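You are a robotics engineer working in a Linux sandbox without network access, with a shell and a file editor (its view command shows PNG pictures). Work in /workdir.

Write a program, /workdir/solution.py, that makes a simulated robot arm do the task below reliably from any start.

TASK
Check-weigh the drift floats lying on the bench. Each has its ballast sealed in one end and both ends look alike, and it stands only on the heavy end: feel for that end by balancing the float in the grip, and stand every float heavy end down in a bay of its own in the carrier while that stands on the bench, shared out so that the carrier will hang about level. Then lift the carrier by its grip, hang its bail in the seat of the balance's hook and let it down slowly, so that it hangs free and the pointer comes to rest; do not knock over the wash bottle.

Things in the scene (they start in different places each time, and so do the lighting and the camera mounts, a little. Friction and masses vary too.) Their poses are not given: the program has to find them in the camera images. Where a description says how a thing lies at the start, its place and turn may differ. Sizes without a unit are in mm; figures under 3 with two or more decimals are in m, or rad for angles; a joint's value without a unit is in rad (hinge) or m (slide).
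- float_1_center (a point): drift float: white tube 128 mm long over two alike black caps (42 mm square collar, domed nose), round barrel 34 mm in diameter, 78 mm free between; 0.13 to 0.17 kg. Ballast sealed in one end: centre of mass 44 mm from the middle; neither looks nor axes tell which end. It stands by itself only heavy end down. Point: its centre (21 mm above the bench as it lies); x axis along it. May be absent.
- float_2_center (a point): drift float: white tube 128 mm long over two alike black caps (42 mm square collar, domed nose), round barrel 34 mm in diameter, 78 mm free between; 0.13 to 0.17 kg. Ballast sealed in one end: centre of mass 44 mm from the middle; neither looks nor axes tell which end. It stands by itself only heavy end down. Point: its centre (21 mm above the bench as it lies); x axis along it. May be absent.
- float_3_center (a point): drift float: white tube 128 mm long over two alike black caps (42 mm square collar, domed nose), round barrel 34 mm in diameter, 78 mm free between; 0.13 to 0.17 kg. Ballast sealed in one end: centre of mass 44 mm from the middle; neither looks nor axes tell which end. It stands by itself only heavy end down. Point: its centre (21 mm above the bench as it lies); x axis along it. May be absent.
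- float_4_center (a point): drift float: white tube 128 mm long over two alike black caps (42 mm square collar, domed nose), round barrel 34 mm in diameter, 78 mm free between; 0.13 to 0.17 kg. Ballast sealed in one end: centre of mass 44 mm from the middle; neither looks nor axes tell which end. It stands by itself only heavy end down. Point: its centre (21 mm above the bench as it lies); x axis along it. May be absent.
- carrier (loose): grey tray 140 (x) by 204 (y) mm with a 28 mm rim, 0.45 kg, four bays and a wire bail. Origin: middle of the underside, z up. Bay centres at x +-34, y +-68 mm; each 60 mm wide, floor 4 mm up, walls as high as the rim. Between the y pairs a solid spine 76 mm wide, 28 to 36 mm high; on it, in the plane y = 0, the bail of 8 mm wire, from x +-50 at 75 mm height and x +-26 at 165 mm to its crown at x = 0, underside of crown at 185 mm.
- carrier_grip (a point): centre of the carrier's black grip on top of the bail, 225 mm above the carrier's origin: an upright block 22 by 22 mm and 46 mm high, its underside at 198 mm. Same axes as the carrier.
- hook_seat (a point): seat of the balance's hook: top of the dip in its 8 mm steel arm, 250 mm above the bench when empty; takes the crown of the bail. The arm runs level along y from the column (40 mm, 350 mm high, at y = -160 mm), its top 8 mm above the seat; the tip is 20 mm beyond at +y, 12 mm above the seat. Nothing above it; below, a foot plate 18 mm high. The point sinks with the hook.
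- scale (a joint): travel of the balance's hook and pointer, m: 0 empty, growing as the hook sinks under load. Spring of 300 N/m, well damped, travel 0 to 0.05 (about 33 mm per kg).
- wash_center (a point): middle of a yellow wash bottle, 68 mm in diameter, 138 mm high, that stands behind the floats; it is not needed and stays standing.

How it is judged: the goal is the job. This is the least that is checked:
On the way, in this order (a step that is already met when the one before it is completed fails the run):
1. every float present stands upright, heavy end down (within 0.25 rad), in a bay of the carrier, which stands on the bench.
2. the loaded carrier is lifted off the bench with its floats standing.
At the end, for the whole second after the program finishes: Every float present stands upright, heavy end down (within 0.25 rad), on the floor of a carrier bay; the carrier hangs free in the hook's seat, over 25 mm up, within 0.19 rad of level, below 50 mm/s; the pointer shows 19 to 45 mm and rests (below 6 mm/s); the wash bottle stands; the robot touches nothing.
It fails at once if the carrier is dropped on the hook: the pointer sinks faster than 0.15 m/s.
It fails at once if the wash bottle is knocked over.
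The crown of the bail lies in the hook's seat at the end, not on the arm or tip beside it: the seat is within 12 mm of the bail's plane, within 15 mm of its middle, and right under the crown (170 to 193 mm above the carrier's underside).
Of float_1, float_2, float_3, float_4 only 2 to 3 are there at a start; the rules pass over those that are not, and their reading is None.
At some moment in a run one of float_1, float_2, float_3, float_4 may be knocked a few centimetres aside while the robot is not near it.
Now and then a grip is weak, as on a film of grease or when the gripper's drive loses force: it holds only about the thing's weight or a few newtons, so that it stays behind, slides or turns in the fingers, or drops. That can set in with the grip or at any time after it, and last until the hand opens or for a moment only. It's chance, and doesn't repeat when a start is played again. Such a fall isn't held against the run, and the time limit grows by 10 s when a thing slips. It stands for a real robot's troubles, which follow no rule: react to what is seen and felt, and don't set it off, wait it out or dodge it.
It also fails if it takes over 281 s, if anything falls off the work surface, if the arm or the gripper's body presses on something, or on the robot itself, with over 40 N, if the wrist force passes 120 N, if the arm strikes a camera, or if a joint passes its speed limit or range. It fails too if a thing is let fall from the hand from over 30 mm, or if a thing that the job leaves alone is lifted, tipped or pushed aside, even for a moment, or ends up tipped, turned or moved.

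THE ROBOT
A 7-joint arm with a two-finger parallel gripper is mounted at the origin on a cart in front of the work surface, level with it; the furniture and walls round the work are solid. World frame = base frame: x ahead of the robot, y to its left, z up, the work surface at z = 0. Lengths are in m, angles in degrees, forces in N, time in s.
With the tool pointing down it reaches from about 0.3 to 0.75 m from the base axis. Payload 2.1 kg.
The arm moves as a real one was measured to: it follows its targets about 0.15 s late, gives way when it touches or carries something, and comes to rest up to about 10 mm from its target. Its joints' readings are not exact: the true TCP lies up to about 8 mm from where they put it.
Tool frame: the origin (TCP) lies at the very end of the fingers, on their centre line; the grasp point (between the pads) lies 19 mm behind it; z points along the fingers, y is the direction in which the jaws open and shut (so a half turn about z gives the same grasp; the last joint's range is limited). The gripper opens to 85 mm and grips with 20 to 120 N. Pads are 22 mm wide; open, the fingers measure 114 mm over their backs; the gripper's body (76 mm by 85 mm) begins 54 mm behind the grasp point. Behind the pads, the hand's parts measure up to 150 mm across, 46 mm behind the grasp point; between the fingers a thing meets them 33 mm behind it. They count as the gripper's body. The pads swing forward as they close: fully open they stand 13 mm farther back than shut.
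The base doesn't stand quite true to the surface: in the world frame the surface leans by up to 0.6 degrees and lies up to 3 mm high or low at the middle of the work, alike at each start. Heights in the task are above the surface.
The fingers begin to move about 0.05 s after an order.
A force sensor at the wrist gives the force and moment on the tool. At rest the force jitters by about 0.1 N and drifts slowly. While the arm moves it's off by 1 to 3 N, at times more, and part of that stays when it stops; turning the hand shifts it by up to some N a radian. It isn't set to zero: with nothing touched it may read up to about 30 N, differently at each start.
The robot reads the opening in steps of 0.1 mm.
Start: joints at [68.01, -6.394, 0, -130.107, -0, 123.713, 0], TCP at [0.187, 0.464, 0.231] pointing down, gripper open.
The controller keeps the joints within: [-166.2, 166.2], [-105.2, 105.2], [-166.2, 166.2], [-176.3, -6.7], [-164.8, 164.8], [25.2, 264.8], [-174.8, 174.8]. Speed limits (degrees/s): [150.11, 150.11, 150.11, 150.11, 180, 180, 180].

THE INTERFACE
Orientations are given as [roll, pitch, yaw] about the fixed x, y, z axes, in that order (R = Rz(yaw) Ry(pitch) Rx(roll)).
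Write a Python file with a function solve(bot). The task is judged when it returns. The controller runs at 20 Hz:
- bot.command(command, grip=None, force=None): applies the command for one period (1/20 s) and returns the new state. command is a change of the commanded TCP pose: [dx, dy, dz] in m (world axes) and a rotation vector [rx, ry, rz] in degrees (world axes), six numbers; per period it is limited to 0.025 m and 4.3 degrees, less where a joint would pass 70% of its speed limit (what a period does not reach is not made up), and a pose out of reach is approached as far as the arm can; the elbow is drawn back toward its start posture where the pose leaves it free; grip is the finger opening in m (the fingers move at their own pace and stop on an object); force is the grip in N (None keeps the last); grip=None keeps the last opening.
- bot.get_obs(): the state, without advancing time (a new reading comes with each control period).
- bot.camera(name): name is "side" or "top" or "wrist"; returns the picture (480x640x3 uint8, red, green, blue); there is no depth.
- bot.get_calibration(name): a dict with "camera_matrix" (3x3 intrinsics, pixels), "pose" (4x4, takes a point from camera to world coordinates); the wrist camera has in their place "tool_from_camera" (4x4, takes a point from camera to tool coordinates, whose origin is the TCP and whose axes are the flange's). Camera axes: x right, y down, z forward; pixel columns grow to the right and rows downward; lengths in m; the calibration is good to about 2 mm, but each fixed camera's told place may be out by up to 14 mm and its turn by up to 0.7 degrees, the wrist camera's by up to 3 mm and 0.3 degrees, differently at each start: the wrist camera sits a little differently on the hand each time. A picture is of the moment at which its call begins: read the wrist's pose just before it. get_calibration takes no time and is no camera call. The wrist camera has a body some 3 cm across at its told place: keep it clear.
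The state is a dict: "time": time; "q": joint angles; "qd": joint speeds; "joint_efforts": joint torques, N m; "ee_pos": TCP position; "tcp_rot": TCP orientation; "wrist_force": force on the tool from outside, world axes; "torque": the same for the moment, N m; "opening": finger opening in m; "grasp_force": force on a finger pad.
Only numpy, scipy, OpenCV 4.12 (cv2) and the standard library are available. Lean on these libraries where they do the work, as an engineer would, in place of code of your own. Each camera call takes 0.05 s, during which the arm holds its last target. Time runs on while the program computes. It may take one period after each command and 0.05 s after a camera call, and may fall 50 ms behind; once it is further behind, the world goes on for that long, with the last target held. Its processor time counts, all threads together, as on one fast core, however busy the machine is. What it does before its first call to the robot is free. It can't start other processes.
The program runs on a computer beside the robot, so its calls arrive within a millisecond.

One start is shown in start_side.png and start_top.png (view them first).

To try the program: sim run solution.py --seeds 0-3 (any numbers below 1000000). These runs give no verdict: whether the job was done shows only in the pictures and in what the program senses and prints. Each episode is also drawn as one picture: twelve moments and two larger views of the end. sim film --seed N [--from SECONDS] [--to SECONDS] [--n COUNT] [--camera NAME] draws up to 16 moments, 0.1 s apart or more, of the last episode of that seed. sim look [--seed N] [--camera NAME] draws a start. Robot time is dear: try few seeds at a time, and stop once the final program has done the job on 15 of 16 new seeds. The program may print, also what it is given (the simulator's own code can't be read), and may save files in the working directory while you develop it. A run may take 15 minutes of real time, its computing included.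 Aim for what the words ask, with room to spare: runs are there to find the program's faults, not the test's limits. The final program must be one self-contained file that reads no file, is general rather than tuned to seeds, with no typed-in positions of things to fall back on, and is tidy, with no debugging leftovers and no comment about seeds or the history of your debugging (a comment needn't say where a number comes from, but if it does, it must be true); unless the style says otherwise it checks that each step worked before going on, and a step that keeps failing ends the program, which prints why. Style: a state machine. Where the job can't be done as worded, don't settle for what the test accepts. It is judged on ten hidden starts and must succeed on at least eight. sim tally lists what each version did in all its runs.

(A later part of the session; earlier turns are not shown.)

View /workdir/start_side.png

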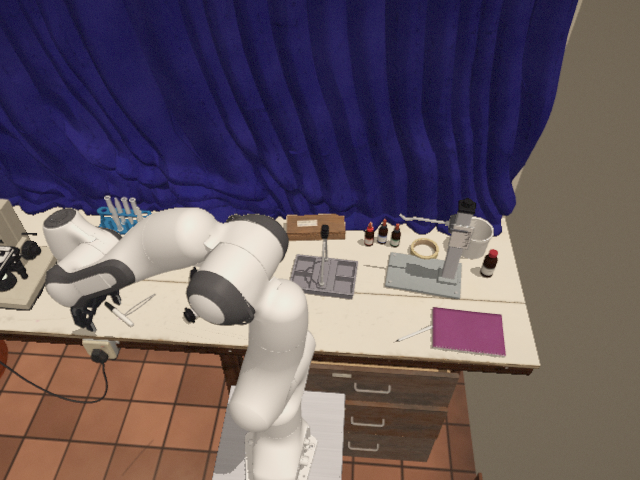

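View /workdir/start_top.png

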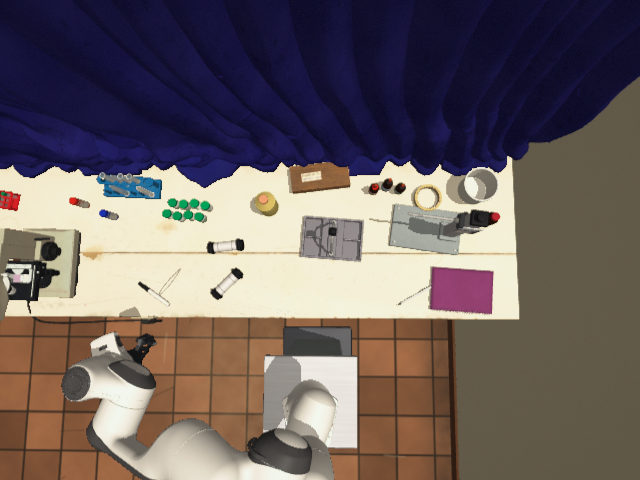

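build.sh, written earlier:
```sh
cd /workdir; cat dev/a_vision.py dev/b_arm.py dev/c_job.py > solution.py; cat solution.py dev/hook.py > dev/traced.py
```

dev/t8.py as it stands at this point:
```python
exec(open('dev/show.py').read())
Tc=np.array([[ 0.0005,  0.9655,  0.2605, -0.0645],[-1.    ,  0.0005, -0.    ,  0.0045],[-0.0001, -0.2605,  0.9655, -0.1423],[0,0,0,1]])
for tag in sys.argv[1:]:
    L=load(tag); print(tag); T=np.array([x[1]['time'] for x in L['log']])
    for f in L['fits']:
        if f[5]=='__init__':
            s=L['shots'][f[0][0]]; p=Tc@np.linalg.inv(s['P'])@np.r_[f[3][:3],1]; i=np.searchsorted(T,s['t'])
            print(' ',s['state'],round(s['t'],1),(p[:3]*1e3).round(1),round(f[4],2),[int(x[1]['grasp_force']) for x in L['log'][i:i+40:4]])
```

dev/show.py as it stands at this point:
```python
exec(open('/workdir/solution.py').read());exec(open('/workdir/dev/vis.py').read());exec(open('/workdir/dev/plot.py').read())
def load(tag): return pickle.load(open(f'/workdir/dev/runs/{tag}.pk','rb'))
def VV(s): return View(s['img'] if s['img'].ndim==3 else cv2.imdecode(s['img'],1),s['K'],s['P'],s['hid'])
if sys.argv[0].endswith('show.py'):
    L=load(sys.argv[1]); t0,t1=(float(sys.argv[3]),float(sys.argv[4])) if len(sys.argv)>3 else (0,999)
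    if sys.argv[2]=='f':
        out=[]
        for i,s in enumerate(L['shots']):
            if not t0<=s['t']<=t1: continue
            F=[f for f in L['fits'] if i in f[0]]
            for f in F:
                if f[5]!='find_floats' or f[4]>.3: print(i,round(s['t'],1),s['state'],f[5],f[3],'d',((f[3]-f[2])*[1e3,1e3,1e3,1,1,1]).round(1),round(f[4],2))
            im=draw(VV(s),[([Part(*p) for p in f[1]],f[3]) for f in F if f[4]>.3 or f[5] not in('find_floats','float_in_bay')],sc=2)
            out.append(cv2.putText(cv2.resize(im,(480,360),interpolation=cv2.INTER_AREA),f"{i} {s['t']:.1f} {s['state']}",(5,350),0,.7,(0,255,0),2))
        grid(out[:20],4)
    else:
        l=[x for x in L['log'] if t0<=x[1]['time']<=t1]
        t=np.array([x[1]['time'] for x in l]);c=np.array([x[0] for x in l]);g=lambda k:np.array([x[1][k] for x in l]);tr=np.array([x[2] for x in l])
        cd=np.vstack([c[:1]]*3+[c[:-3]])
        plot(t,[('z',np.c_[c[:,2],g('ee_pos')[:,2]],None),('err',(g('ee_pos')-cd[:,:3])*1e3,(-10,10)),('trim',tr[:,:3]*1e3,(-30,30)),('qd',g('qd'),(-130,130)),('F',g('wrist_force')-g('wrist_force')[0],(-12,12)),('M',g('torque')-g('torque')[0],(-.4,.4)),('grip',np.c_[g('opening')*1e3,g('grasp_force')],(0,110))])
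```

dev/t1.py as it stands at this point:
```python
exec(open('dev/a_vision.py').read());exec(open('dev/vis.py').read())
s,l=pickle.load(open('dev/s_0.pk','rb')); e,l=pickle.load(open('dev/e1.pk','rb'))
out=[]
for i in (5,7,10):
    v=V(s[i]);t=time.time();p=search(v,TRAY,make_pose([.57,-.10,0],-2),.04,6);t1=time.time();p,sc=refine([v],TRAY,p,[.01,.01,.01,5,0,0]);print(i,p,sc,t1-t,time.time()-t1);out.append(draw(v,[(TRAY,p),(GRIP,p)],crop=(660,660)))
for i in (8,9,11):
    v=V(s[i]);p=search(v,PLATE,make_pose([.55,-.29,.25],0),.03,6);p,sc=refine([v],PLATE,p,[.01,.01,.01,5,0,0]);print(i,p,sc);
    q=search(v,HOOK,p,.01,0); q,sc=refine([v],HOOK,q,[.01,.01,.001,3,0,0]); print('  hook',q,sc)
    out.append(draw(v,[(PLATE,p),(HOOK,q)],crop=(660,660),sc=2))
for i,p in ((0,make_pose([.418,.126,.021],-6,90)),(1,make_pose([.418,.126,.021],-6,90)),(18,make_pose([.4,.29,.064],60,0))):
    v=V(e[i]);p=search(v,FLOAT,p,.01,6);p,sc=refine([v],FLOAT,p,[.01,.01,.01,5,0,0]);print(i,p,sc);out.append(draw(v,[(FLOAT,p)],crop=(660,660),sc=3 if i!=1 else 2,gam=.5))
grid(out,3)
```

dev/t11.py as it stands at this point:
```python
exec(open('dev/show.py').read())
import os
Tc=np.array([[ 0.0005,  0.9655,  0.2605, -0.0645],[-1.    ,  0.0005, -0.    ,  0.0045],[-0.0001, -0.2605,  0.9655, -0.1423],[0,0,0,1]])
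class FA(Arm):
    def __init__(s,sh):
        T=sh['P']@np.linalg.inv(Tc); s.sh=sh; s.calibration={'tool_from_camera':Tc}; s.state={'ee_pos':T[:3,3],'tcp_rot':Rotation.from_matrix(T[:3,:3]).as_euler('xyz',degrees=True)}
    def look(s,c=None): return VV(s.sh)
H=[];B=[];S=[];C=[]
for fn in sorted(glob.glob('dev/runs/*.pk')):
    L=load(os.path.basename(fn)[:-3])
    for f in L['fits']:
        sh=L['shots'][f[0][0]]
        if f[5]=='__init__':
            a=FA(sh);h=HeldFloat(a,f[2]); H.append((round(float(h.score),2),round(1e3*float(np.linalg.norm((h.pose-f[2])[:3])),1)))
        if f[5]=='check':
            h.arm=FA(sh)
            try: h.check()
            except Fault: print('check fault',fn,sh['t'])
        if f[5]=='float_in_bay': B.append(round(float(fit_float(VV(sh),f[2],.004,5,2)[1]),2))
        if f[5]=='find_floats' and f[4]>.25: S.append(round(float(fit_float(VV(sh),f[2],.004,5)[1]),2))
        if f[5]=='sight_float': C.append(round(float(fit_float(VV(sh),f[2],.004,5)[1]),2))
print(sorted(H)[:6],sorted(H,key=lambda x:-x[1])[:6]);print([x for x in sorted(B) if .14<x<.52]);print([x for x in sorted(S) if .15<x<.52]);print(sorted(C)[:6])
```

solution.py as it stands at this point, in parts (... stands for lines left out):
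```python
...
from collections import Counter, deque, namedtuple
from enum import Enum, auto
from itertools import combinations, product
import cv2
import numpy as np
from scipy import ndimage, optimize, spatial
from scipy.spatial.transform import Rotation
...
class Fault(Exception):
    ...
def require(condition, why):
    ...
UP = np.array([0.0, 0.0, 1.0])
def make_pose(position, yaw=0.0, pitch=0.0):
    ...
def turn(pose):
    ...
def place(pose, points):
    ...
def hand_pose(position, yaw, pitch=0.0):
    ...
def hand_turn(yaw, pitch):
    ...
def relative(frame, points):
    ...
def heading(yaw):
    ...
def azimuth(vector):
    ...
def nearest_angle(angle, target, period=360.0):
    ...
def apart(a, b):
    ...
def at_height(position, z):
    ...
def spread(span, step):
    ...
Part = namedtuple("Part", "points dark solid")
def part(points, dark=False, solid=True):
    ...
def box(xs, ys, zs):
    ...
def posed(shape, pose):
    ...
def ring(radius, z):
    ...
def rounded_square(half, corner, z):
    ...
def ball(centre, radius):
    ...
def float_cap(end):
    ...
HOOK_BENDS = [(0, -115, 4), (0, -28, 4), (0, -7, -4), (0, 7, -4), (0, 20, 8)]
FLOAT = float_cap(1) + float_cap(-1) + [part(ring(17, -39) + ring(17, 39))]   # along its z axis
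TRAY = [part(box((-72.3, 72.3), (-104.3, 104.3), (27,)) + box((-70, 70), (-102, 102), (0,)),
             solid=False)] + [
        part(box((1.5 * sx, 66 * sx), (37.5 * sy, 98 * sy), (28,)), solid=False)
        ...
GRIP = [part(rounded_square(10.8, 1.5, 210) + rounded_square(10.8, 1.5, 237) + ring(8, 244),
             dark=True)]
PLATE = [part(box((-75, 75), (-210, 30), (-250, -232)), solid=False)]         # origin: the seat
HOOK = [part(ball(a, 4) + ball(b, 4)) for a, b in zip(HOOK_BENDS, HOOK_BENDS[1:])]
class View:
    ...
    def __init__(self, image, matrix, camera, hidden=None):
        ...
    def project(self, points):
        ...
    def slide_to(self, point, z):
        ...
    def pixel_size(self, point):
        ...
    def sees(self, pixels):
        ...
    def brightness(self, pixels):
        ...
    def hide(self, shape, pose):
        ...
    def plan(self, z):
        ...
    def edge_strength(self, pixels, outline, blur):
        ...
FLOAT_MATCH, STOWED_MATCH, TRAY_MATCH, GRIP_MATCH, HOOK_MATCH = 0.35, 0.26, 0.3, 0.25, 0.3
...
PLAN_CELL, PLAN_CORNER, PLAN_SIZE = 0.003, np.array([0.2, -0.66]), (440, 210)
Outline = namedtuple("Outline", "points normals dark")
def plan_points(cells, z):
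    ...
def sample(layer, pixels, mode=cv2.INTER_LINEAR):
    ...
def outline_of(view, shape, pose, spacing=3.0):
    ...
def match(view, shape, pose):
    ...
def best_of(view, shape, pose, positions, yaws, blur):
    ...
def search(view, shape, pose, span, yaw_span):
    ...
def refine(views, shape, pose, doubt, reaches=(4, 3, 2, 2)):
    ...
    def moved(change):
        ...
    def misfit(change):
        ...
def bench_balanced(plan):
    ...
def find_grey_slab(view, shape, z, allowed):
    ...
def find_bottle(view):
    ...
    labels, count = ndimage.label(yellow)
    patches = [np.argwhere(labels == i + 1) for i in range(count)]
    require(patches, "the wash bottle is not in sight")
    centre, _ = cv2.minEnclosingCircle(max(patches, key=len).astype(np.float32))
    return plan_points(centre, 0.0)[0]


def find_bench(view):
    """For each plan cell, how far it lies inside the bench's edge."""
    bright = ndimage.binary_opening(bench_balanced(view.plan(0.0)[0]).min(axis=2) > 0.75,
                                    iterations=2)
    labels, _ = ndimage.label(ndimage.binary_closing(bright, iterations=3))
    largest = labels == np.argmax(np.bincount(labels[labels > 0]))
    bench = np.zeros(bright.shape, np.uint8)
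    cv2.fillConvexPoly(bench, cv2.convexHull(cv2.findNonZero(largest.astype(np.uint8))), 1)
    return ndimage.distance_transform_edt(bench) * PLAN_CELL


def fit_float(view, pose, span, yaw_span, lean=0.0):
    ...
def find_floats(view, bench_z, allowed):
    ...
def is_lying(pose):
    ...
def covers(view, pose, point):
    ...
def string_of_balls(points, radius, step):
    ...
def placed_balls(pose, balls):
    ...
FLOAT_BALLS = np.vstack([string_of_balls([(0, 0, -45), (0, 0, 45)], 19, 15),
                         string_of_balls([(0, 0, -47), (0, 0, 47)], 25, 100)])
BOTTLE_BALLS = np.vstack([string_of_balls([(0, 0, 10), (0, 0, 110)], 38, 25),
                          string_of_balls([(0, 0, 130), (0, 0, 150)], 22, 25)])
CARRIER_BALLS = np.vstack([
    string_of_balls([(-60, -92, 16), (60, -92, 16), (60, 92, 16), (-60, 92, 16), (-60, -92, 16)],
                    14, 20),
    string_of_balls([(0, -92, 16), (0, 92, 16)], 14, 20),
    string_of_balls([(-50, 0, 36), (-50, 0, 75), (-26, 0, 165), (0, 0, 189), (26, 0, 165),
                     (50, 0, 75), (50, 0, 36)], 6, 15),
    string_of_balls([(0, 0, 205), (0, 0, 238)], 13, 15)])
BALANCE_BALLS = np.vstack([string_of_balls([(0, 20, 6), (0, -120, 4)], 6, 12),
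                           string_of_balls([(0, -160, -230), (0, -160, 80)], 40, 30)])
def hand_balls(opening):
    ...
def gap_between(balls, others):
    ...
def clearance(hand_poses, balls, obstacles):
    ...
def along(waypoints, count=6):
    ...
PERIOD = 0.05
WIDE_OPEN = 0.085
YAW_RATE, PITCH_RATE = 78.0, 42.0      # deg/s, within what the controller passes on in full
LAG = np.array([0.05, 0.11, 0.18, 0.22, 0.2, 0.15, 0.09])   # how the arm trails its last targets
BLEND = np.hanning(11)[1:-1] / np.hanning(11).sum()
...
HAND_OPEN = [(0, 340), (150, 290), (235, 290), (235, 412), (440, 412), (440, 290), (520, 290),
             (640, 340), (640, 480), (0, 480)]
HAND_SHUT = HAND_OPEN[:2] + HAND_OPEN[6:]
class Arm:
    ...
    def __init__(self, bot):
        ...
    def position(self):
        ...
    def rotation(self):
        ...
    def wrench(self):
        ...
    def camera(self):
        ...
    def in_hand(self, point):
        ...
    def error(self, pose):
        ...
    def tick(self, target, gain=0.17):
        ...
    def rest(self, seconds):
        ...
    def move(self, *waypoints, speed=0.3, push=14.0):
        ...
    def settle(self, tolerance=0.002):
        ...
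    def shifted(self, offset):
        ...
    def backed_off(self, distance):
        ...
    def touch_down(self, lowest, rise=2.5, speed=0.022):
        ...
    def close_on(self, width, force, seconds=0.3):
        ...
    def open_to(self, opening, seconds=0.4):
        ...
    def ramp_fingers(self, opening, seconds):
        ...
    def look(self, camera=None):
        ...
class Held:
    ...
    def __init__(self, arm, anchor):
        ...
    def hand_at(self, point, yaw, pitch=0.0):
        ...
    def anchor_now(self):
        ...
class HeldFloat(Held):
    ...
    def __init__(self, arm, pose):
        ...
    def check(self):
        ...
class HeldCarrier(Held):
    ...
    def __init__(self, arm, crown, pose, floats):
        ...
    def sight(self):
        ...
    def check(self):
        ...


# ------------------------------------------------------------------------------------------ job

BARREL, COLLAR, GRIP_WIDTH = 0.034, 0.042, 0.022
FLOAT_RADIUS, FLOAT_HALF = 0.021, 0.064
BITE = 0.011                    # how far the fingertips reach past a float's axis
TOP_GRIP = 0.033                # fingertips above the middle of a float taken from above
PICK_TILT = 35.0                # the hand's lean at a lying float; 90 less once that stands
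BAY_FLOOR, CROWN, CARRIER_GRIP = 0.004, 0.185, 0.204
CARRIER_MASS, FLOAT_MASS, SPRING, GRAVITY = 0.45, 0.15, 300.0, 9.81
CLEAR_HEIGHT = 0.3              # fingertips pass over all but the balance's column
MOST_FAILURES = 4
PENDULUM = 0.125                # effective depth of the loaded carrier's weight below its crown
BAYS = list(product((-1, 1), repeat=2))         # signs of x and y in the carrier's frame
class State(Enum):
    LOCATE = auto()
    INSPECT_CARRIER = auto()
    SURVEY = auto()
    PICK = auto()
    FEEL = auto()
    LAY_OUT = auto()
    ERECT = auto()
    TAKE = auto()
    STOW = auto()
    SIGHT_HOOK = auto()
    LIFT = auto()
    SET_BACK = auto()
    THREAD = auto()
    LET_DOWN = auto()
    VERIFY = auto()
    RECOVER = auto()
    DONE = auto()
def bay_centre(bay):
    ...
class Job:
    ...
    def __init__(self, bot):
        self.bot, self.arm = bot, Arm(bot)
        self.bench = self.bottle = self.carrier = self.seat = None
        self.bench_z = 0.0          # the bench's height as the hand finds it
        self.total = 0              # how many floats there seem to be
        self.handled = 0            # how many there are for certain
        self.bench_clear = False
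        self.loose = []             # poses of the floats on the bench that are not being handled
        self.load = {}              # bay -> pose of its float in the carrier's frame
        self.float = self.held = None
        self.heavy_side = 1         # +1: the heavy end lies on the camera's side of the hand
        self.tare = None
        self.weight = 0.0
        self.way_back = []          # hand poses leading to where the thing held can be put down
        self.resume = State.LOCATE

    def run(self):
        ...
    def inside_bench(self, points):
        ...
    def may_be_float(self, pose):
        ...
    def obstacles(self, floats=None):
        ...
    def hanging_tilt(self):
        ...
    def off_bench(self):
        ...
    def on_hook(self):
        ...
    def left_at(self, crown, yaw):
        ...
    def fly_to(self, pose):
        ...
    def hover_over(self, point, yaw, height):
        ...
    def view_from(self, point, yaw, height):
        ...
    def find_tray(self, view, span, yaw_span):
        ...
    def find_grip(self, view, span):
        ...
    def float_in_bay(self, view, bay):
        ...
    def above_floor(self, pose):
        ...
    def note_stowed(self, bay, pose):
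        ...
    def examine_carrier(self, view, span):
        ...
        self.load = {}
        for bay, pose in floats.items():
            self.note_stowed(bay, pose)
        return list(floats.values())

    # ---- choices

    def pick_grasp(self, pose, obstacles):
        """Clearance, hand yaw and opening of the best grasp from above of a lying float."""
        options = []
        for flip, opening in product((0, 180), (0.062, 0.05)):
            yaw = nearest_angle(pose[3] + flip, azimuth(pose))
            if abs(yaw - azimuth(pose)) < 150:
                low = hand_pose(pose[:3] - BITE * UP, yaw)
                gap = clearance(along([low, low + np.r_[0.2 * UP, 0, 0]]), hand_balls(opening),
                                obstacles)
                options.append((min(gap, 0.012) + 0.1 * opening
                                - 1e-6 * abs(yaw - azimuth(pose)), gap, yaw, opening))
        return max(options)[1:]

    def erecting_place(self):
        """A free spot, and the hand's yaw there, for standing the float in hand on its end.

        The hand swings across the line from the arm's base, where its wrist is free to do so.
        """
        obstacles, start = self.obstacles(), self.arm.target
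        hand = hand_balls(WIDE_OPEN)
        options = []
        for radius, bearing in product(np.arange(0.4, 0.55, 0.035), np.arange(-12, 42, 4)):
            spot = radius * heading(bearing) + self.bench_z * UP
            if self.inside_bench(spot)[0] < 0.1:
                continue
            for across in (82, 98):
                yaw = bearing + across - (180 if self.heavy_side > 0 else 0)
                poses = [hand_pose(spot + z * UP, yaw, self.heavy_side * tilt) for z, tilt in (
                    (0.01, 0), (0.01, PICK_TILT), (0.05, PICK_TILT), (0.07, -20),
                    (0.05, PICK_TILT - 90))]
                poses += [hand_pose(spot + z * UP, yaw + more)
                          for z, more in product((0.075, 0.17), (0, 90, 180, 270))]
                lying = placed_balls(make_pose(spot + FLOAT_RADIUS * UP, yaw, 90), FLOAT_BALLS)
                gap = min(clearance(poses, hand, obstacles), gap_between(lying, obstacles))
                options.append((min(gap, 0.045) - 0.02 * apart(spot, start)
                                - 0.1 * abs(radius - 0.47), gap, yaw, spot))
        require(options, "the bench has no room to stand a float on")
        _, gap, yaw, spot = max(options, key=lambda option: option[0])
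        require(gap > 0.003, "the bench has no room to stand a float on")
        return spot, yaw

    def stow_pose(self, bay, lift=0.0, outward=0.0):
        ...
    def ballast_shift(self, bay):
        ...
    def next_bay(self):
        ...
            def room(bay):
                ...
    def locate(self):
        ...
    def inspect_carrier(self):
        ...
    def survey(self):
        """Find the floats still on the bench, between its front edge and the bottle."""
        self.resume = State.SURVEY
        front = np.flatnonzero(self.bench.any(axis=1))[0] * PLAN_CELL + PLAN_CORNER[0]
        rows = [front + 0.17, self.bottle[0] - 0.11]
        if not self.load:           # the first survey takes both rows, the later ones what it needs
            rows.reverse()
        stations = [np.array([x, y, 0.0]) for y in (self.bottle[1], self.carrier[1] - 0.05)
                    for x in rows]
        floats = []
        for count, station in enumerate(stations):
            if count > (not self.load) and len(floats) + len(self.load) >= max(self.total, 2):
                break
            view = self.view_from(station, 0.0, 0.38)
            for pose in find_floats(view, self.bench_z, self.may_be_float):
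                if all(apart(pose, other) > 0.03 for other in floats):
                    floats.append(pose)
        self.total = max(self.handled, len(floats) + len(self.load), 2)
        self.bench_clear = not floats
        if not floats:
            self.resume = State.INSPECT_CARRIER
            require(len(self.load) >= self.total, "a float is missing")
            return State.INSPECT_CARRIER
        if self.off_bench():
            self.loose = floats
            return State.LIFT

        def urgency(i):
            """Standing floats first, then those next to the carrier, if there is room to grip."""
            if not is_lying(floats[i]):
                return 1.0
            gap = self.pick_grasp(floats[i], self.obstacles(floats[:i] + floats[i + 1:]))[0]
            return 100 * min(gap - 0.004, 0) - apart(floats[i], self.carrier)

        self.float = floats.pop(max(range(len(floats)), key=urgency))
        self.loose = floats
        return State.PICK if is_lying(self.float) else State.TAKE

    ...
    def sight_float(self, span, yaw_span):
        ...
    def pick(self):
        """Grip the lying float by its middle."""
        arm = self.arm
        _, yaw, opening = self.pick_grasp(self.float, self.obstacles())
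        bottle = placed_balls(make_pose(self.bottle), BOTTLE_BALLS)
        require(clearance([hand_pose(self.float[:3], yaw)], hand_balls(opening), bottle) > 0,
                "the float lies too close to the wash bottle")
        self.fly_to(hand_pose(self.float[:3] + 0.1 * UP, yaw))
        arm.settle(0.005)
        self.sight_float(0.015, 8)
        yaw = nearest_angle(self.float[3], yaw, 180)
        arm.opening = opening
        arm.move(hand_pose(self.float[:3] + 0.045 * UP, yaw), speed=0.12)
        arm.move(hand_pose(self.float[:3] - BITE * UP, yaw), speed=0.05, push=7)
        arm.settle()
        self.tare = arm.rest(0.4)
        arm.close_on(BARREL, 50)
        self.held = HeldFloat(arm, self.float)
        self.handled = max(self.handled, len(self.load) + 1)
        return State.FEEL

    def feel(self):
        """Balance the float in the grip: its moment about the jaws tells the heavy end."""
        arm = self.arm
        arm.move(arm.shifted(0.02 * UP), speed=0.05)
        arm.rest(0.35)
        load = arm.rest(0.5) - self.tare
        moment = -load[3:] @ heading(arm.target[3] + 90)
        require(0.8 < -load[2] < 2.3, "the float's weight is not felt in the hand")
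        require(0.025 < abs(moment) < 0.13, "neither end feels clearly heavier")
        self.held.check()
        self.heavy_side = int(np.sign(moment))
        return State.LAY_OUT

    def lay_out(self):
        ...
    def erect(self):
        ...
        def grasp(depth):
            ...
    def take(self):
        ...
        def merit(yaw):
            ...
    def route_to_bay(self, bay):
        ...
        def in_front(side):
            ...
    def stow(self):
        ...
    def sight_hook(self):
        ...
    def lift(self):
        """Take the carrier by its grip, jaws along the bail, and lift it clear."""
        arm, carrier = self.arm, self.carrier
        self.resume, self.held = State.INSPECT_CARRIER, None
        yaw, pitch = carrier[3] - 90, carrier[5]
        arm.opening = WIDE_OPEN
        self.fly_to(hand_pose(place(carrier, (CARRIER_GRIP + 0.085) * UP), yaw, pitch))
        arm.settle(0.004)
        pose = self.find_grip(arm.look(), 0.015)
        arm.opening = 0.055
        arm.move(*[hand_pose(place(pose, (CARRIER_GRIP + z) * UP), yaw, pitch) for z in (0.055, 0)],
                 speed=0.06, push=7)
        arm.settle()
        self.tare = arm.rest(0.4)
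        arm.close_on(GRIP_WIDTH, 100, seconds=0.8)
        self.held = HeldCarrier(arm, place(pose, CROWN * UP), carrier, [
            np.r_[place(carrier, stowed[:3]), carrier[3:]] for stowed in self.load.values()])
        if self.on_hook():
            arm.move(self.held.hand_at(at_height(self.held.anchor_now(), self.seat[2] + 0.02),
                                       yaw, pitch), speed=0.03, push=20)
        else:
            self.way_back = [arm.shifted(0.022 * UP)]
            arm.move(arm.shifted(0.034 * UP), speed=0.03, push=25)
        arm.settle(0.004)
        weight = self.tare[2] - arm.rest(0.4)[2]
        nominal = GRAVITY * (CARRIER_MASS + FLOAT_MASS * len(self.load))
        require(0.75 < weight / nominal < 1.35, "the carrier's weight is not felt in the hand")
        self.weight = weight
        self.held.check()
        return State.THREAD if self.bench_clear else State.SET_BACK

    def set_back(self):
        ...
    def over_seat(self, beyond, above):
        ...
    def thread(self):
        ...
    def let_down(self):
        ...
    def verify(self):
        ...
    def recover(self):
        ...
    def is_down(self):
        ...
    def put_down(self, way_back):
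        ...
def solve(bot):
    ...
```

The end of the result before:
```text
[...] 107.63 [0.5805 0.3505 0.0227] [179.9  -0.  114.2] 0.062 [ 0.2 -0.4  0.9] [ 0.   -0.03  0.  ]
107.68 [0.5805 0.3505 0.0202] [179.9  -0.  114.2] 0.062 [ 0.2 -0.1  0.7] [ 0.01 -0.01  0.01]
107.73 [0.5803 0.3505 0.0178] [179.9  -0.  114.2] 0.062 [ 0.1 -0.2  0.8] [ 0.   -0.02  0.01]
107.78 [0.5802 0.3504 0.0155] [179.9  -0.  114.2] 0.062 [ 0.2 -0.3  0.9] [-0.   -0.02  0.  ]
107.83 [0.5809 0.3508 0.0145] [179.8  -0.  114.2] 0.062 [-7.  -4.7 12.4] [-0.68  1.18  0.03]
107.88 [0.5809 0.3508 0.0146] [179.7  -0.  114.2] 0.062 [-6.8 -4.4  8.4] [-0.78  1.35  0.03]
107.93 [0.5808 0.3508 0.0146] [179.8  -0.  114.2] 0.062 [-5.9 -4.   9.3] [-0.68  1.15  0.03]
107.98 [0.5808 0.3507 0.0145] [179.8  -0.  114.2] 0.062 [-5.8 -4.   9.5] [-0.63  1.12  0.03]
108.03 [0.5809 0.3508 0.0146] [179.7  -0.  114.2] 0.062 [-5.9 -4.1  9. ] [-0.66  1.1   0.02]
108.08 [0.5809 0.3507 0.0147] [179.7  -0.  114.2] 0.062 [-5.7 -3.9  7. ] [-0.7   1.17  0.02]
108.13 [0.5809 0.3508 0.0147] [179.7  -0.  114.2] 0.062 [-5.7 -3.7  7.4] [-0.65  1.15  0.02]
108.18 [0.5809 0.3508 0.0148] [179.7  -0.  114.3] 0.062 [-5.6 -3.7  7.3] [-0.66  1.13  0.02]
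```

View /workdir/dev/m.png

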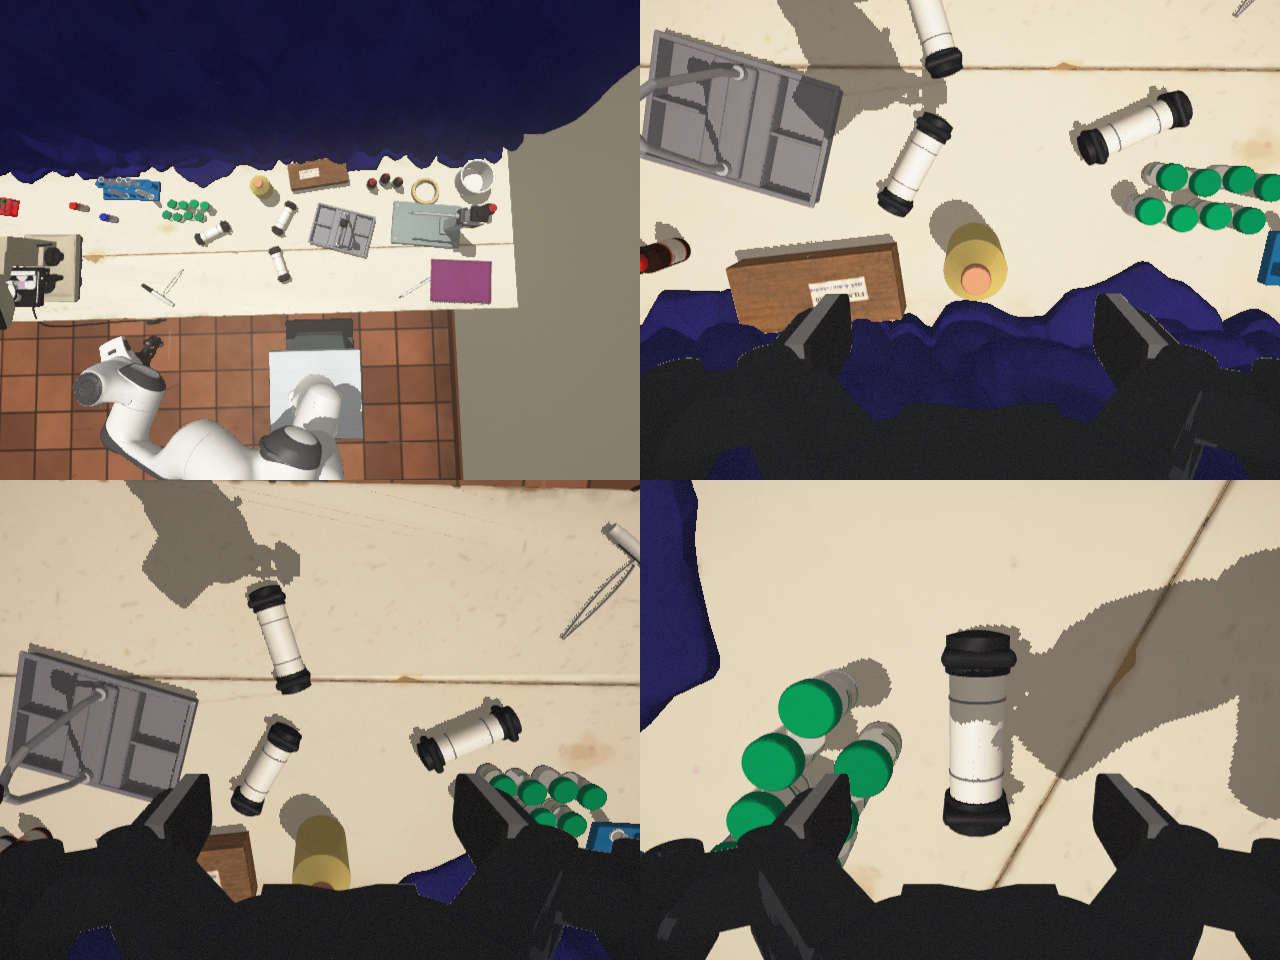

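```bash
cd /workdir && ls dev dev/runs pics | head -150; time sim look --seed 104 --camera top
```

```text
dev:
a.png
a_vision.py
audit.py
b.png
b_arm.py
base.py
base2.py
build.sh
c_job.py
e1.pk
e2.pk
ed.py
hook.py
ident.py
ik.py
inject.py
injected.py
m.png
m2.png
mont.py
p0.py
p1.py
p2.py
p3.py
p4.py
p5.py
plot.py
runs
s_0.pk
show.py
t1.py
t10.py
t11.py
t12.py
t2.py
t3.py
t4.py
t5.py
t6.py
t7.py
t8.py
t9.py
top
traced.py
vis.py

dev/runs:
r06810.pk
r13560.pk
r20078.pk
r31194.pk
r32760.pk
r41474.pk
r54821.pk
r68605.pk
r70706.pk
r73497.pk
r75222.pk
r81131.pk
r82444.pk
r88856.pk
r90107.pk

pics:
film_30_1.png
film_31_1.png
film_35_0.png
film_35_1.png
film_35_2.png
film_35_3.png
film_39_1.png
film_39_2.png
film_39_3.png
film_39_4.png
film_3_2.png
film_43_1.png
film_43_2.png
film_43_3.png
film_43_4.png
film_47_1.png
film_47_2.png
film_47_3.png
film_47_4.png
film_4_2.png
film_55_10.png
film_55_11.png
film_55_12.png
film_55_13.png
film_55_14.png
film_55_15.png
film_55_8.png
film_55_9.png
film_59_2.png
film_59_3.png
film_59_4.png
film_59_8.png
film_5_2.png
film_63_100.png
film_63_101.png
film_63_102.png
film_63_103.png
look_1.png
look_10.png
look_2.png
look_3.png
look_4.png
look_5.png
look_6.png
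look_7.png
look_8.png
look_9.png
part_0_2.png
part_1_1.png
part_2_1.png
picture: /workdir/pics/look_11.png

real	0m3.207s
user	0m0.035s
sys	0m0.009s
```

```bash
cd /workdir && for s in $(seq 200 223); do sim look --seed $s --camera top >/dev/null; done; python3 - <<'E'
import cv2,numpy as np
ims=[cv2.imread(f'pics/look_{i}.png') for i in range(12,36)]
print(ims[0].shape)
h,w=ims[0].shape[:2]; k=w/640
c=[cv2.resize(i[int(130*k):int(330*k),int(100*k):int(540*k)],(440,200)) for i in ims]
cv2.imwrite('dev/m.png',np.vstack([np.hstack(c[i:i+4]) for i in range(0,24,4)]))
E
```

View /workdir/dev/m.png

```text
(480, 640, 3)
```

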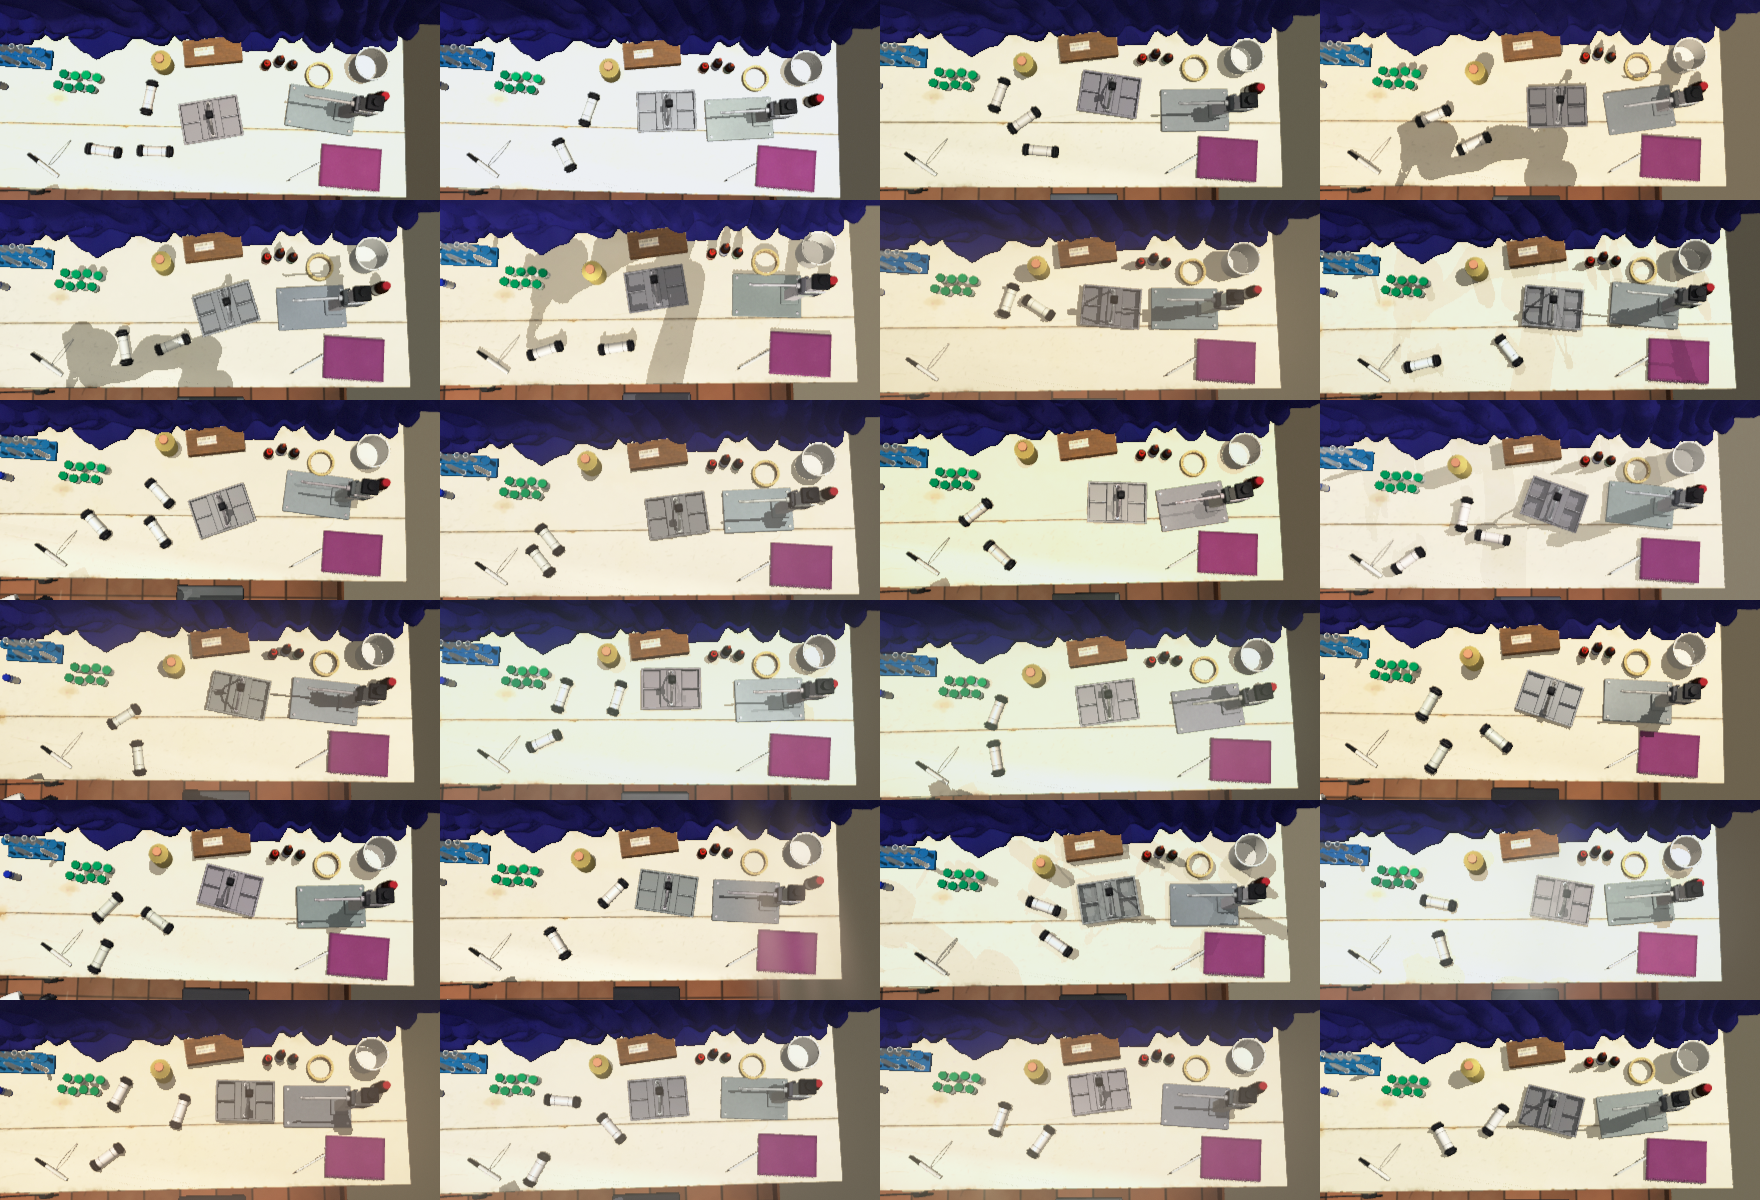

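```bash
cd /workdir && cat > dev/t13.py <<'E'
exec(open('dev/show.py').read().split("if sys.argv")[0])
np.set_printoptions(precision=4,suppress=True,linewidth=200)
L=load('r13560')
def tri(pairs):
    A=[]
    for i,(u,v) in pairs:
        P=VV(L['shots'][i]).projection; A+=[u*P[2]-P[0],v*P[2]-P[1]]
    x=np.linalg.svd(np.array(A))[2][-1]; return x[:3]/x[3]
for pr in ([(2,(532,177)),(30,(224,288))],[(2,(511,211)),(30,(170,228))],[(2,(543,217)),(30,(133,282))]): print(tri(pr))
v=VV(L['shots'][30])
for z in (.05,.06,.07):
    r=np.linalg.inv(v.matrix)@[224,288,1]; d=L['shots'][30]['P'][:3,:3]@r; p=v.slide_to(v.eye+d,z)
    print(z,p,hand_turn(114.2,0).apply(p-[.5803,.3505,.0155],inverse=True), 'r',28*(v.eye[2]-z)/v.matrix[0,0])
out=[]
for tag,ids in (('r13560',(2,3,30)),('r70706',(2,3,4)),('r88856',(2,3,4))):
  L=load(tag)
  for i in ids:
    v=VV(L['shots'][i]); plan,seen=v.plan(.06)
    hsv=cv2.cvtColor(bench_balanced(plan),cv2.COLOR_RGB2HSV)
    m=ndimage.binary_opening((hsv[...,1]>.4)&(hsv[...,2]>.15)&(seen>0))
    o=plan.copy(); o[m]=(255,0,255); out.append(np.hstack([plan[:,140:],o[:,140:]]))
cv2.imwrite('dev/m.png',np.vstack([np.hstack(out[i:i+3]) for i in (0,3,6)])[...,::-1])
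E
python3 dev/t13.py
```

View /workdir/dev/m.png

```text
[0.6317 0.3595 0.1023]
[ 0.6918  0.3946 -0.0218]
[0.688  0.412  0.0326]
0.05 [0.6338 0.3879 0.05  ] [ 0.0122  0.0641 -0.0345] r 0.01483066194127501
0.06 [0.633  0.3832 0.06  ] [ 0.0082  0.0615 -0.0445] r 0.014152303383293562
0.07 [0.6322 0.3785 0.07  ] [ 0.0043  0.0589 -0.0545] r 0.013473944825312114
```

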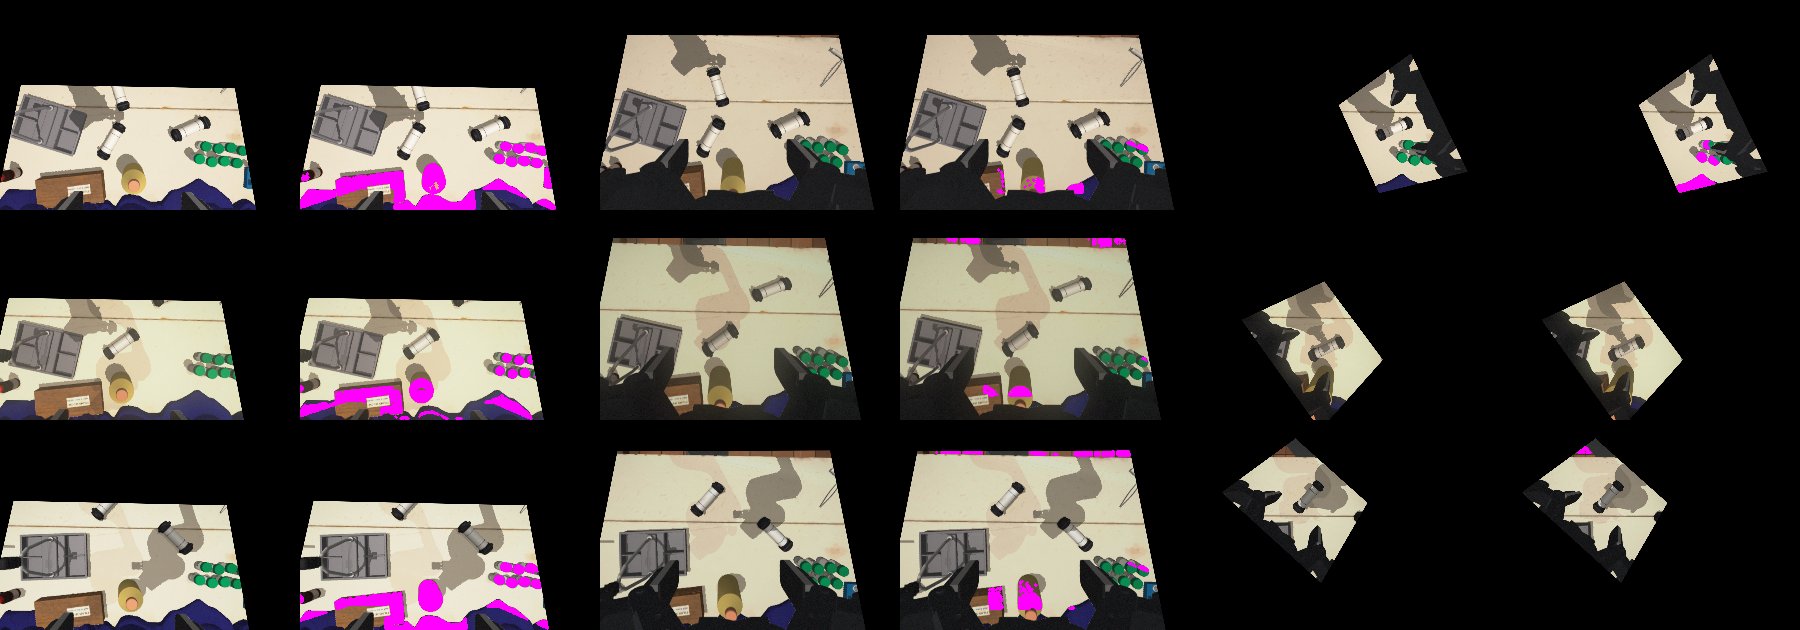

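```bash
cd /workdir && cat > dev/t13.py <<'E'
exec(open('dev/show.py').read().split("if sys.argv")[0])
np.set_printoptions(precision=4,suppress=True,linewidth=200)
L=load('r13560')
def caps(i):
    v=VV(L['shots'][i]); im=v.image.astype(int)
    m=ndimage.binary_opening((im[...,1]>1.5*im[...,0]+15)&(im[...,1]>im[...,2]+10)&(im[...,1]>110),iterations=2)
    lab,n=ndimage.label(ndimage.distance_transform_edt(m)>(15 if i==30 else 8))
    return v,np.array(ndimage.center_of_mass(m,lab,range(1,n+1)))[:,::-1]
for z in (.05,.06,.07,.08):
  print(z)
  for i,fl in ((2,[.5853,.3448]),(30,[.5806,.3504])):
    v,c=caps(i); P=L['shots'][i]['P']
    p=np.array([v.slide_to(v.eye+P[:3,:3]@np.linalg.inv(v.matrix)@[*u,1],z) for u in c])
    q=hand_turn(114.5,0).apply(p-[*fl,.0155],inverse=True)
    print(i,(q[np.argsort(np.hypot(q[:,0],q[:,1]))][:3,:2]*1e3).round(0).tolist())
E
python3 dev/t13.py
```

```text
0.05
2 [[13.0, 65.0], [-22.0, 92.0], [45.0, 87.0]]
30 [[14.0, 63.0], [8.0, 68.0], [-21.0, 94.0]]
0.06
2 [[9.0, 62.0], [-25.0, 89.0], [40.0, 84.0]]
30 [[10.0, 60.0], [5.0, 65.0], [-24.0, 90.0]]
0.07
2 [[5.0, 59.0], [35.0, 80.0], [-28.0, 85.0]]
30 [[6.0, 58.0], [1.0, 62.0], [-26.0, 86.0]]
0.08
2 [[1.0, 56.0], [31.0, 77.0], [-32.0, 81.0]]
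30 [[2.0, 55.0], [-3.0, 59.0], [-29.0, 82.0]]
```

```bash
cd /workdir && python3 - <<'E'
exec(open('dev/ed.py').read())
edit('dev/a_vision.py',
('''def find_bench(view):''','''def find_clutter(view, z):
    """Outline points of the strongly coloured things in view, taken to reach up to height z."""
    plan, seen = view.plan(z)
    _, saturation, value = cv2.split(cv2.cvtColor(bench_balanced(plan), cv2.COLOR_RGB2HSV))
    coloured = ndimage.binary_opening((saturation > 0.4) & (value > 0.15) & (seen > 0))
    return plan_points(np.argwhere(coloured & ~ndimage.binary_erosion(coloured)), z)


def find_bench(view):'''))
edit('dev/c_job.py',
('''TOP_GRIP = 0.033 ''','''OFF_MIDDLE = 0.024              # how far along the barrel the pads can go, short of a cap
CLUTTER_HEIGHT = 0.06           # assumed for the other things on the bench
TOP_GRIP = 0.033 '''),
('''        self.load = {}              # bay''','''        self.clutter = None         # points of the other things on the bench
        self.load = {}              # bay'''),
('''    def pick_grasp(self, pose, obstacles):''','''    def erecting_place(self):''','''    def pick_grasp(self, pose, obstacles):
        """Clearance, hand yaw, opening and offset of the best grasp from above of a lying float.

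        The grasp is at the middle, unless there is much more room toward one end of the barrel.
        """
        near = self.clutter[apart(self.clutter.T, pose) < 0.12]
        obstacles = np.vstack([obstacles, np.c_[near, np.zeros(len(near))]])
        options = []
        for flip, opening, end in product((0, 180), (0.062, 0.05), (0, -1, 1)):
            yaw = nearest_angle(pose[3] + flip, azimuth(pose))
            if abs(yaw - azimuth(pose)) < 150:
                offset = end * OFF_MIDDLE * heading(pose[3])
                low = hand_pose(pose[:3] + offset - BITE * UP, yaw)
                gap = clearance(along([low, low + np.r_[0.2 * UP, 0, 0]]), hand_balls(opening),
                                obstacles)
                merit = min(gap, 0.012) + 0.1 * opening - 0.007 * abs(end)
                options.append((merit - 1e-6 * abs(yaw - azimuth(pose)), gap, yaw, opening, offset))
        return max(options, key=lambda option: option[0])[1:]

'''),
('''            view = self.view_from(station, 0.0, 0.38)
''','''            view = self.view_from(station, 0.0, 0.38)
            if self.clutter is None:
                self.clutter = find_clutter(view, self.bench_z + CLUTTER_HEIGHT)
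'''),
('''        """Grip the lying float by its middle."""''','''        self.tare = arm.rest(0.4)
        arm.close_on(BARREL, 50)''','''        """Grip the lying float by its barrel."""
        arm, surveyed = self.arm, self.float
        _, yaw, opening, offset = self.pick_grasp(surveyed, self.obstacles())
        bottle = placed_balls(make_pose(self.bottle), BOTTLE_BALLS)
        require(clearance([hand_pose(surveyed[:3] + offset, yaw)], hand_balls(opening), bottle) > 0,
                "the float lies too close to the wash bottle")
        self.fly_to(hand_pose(surveyed[:3] + 0.1 * UP, yaw))
        arm.settle(0.005)
        self.sight_float(0.015, 8)
        grip, yaw = self.float[:3] + offset, nearest_angle(self.float[3], yaw, 180)
        arm.opening = opening
        arm.move(hand_pose(grip + 0.045 * UP, yaw), speed=0.12)
        try:
            arm.move(hand_pose(grip - BITE * UP, yaw), speed=0.05, push=7)
        except Fault:
            # Something unseen stands beside the fingers: the next grasp keeps away from there.
            beside = np.outer([-0.045, 0.045], heading(yaw + 90))
            self.clutter = np.vstack([self.clutter,
                                      at_height(surveyed[:3] + offset, CLUTTER_HEIGHT) + beside])
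            raise
        arm.settle()
'''),
('''        """Balance the float in the grip: its moment about the jaws tells the heavy end."""''',
 '''        """Balance the float in the grip: its moment about its own middle tells the heavy end."""'''),
('''        moment = -load[3:] @ heading(arm.target[3] + 90)
''','''        lever = self.held.anchor[0] * heading(arm.target[3])
        moment = (np.cross(lever, load[2] * UP) - load[3:]) @ heading(arm.target[3] + 90)
'''))
E
sh dev/build.sh; awk 'length>100' solution.py
cat > dev/t14.py <<'E'
exec(open('dev/show.py').read().split("if sys.argv")[0])
np.set_printoptions(precision=4,suppress=True,linewidth=200)
import glob,time
J=Job.__new__(Job); far=np.array([[9,9,9,0.]])
L=load('r13560'); J.clutter=find_clutter(VV(L['shots'][2]),.06); print(len(J.clutter))
p=make_pose([.5853,.3448,.021],-65.5,90)
t=time.time();print(J.pick_grasp(p,far),time.time()-t)
ob=np.c_[J.clutter,np.zeros(len(J.clutter))]
for z in (.0155,.01): print('actual',z,clearance([hand_pose([.5853,.3448,z],114.5)],hand_balls(.062),ob))
for x,y in ((.585,.345),(.6,.345),(.62,.32),(.65,.31),(.575,.37)):
    print(x,y,[(a,round(1e3*g[0]),int(1e3*g[2]),int(1e3*np.linalg.norm(g[3]))) for a in range(-90,90,30) for g in [J.pick_grasp(make_pose([x,y,.021],a,90),far)]])
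for f in sorted(glob.glob('dev/runs/*.pk')):
    L=pickle.load(open(f,'rb')); i=next(i for i,s in enumerate(L['shots']) if s['state']=='SURVEY')
    c=find_clutter(VV(L['shots'][i]),.06); m=(c[:,0]<.66)&(c[:,1]>0); v=c[(c[:,1]>.34)&(c[:,0]<.7)]
    print(f,len(c),'front',c[m].min(0)[:2] if m.any() else None,'vials',v.min(0)[:2] if len(v) else None)
E
python3 dev/t14.py
```

```text
1008
(np.float64(0.004909057325233751), np.float64(114.5), 0.05, array([ 0.01  , -0.0218,  0.    ])) 0.008591175079345703
actual 0.0155 -0.004997684489090073
actual 0.01 -0.010178728001752325
0.585 0.345 [(-90, 21, 62, 24), (-60, 3, 50, 24), (-30, 23, 62, 24), (0, 22, 62, 0), (30, 33, 62, 0), (60, 20, 62, 0)]
0.6 0.345 [(-90, 15, 62, 24), (-60, 0, 50, 24), (-30, 11, 50, 24), (0, 8, 62, 0), (30, 26, 62, 0), (60, 17, 62, 0)]
0.62 0.32 [(-90, 7, 50, 0), (-60, 7, 50, 24), (-30, -8, 50, 0), (0, 12, 62, 24), (30, 11, 62, 0), (60, 27, 62, 0)]
0.65 0.31 [(-90, 16, 62, 0), (-60, 19, 62, 24), (-30, -9, 62, 0), (0, -5, 62, 0), (30, 17, 62, 24), (60, 17, 62, 0)]
0.575 0.37 [(-90, 6, 50, 24), (-60, 14, 62, 24), (-30, 17, 62, 0), (0, 34, 62, 0), (30, 26, 62, 0), (60, 27, 62, 24)]
dev/runs/r06810.pk 716 front [0.626 0.12 ] vials [0.626 0.342]
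dev/runs/r13560.pk 1008 front [0.623 0.36 ] vials [0.623 0.342]
dev/runs/r20078.pk 1049 front [0.626 0.366] vials [0.626 0.348]
dev/runs/r31194.pk 841 front [0.626 0.366] vials [0.626 0.348]
dev/runs/r32760.pk 884 front [0.626 0.363] vials [0.626 0.342]
dev/runs/r41474.pk 829 front [0.626 0.36 ] vials [0.626 0.342]
dev/runs/r54821.pk 791 front [0.626 0.18 ] vials [0.626 0.342]
dev/runs/r68605.pk 942 front [0.629 0.36 ] vials [0.629 0.342]
dev/runs/r70706.pk 777 front [0.629 0.366] vials [0.629 0.345]
dev/runs/r73497.pk 782 front [0.626 0.141] vials [0.626 0.342]
dev/runs/r75222.pk 697 front [0.629 0.141] vials [0.629 0.345]
dev/runs/r81131.pk 899 front [0.626 0.354] vials [0.626 0.342]
dev/runs/r82444.pk 953 front [0.629 0.363] vials [0.629 0.342]
dev/runs/r88856.pk 867 front [0.626 0.36 ] vials [0.626 0.342]
dev/runs/r90107.pk 716 front [0.629 0.366] vials [0.629 0.345]
```

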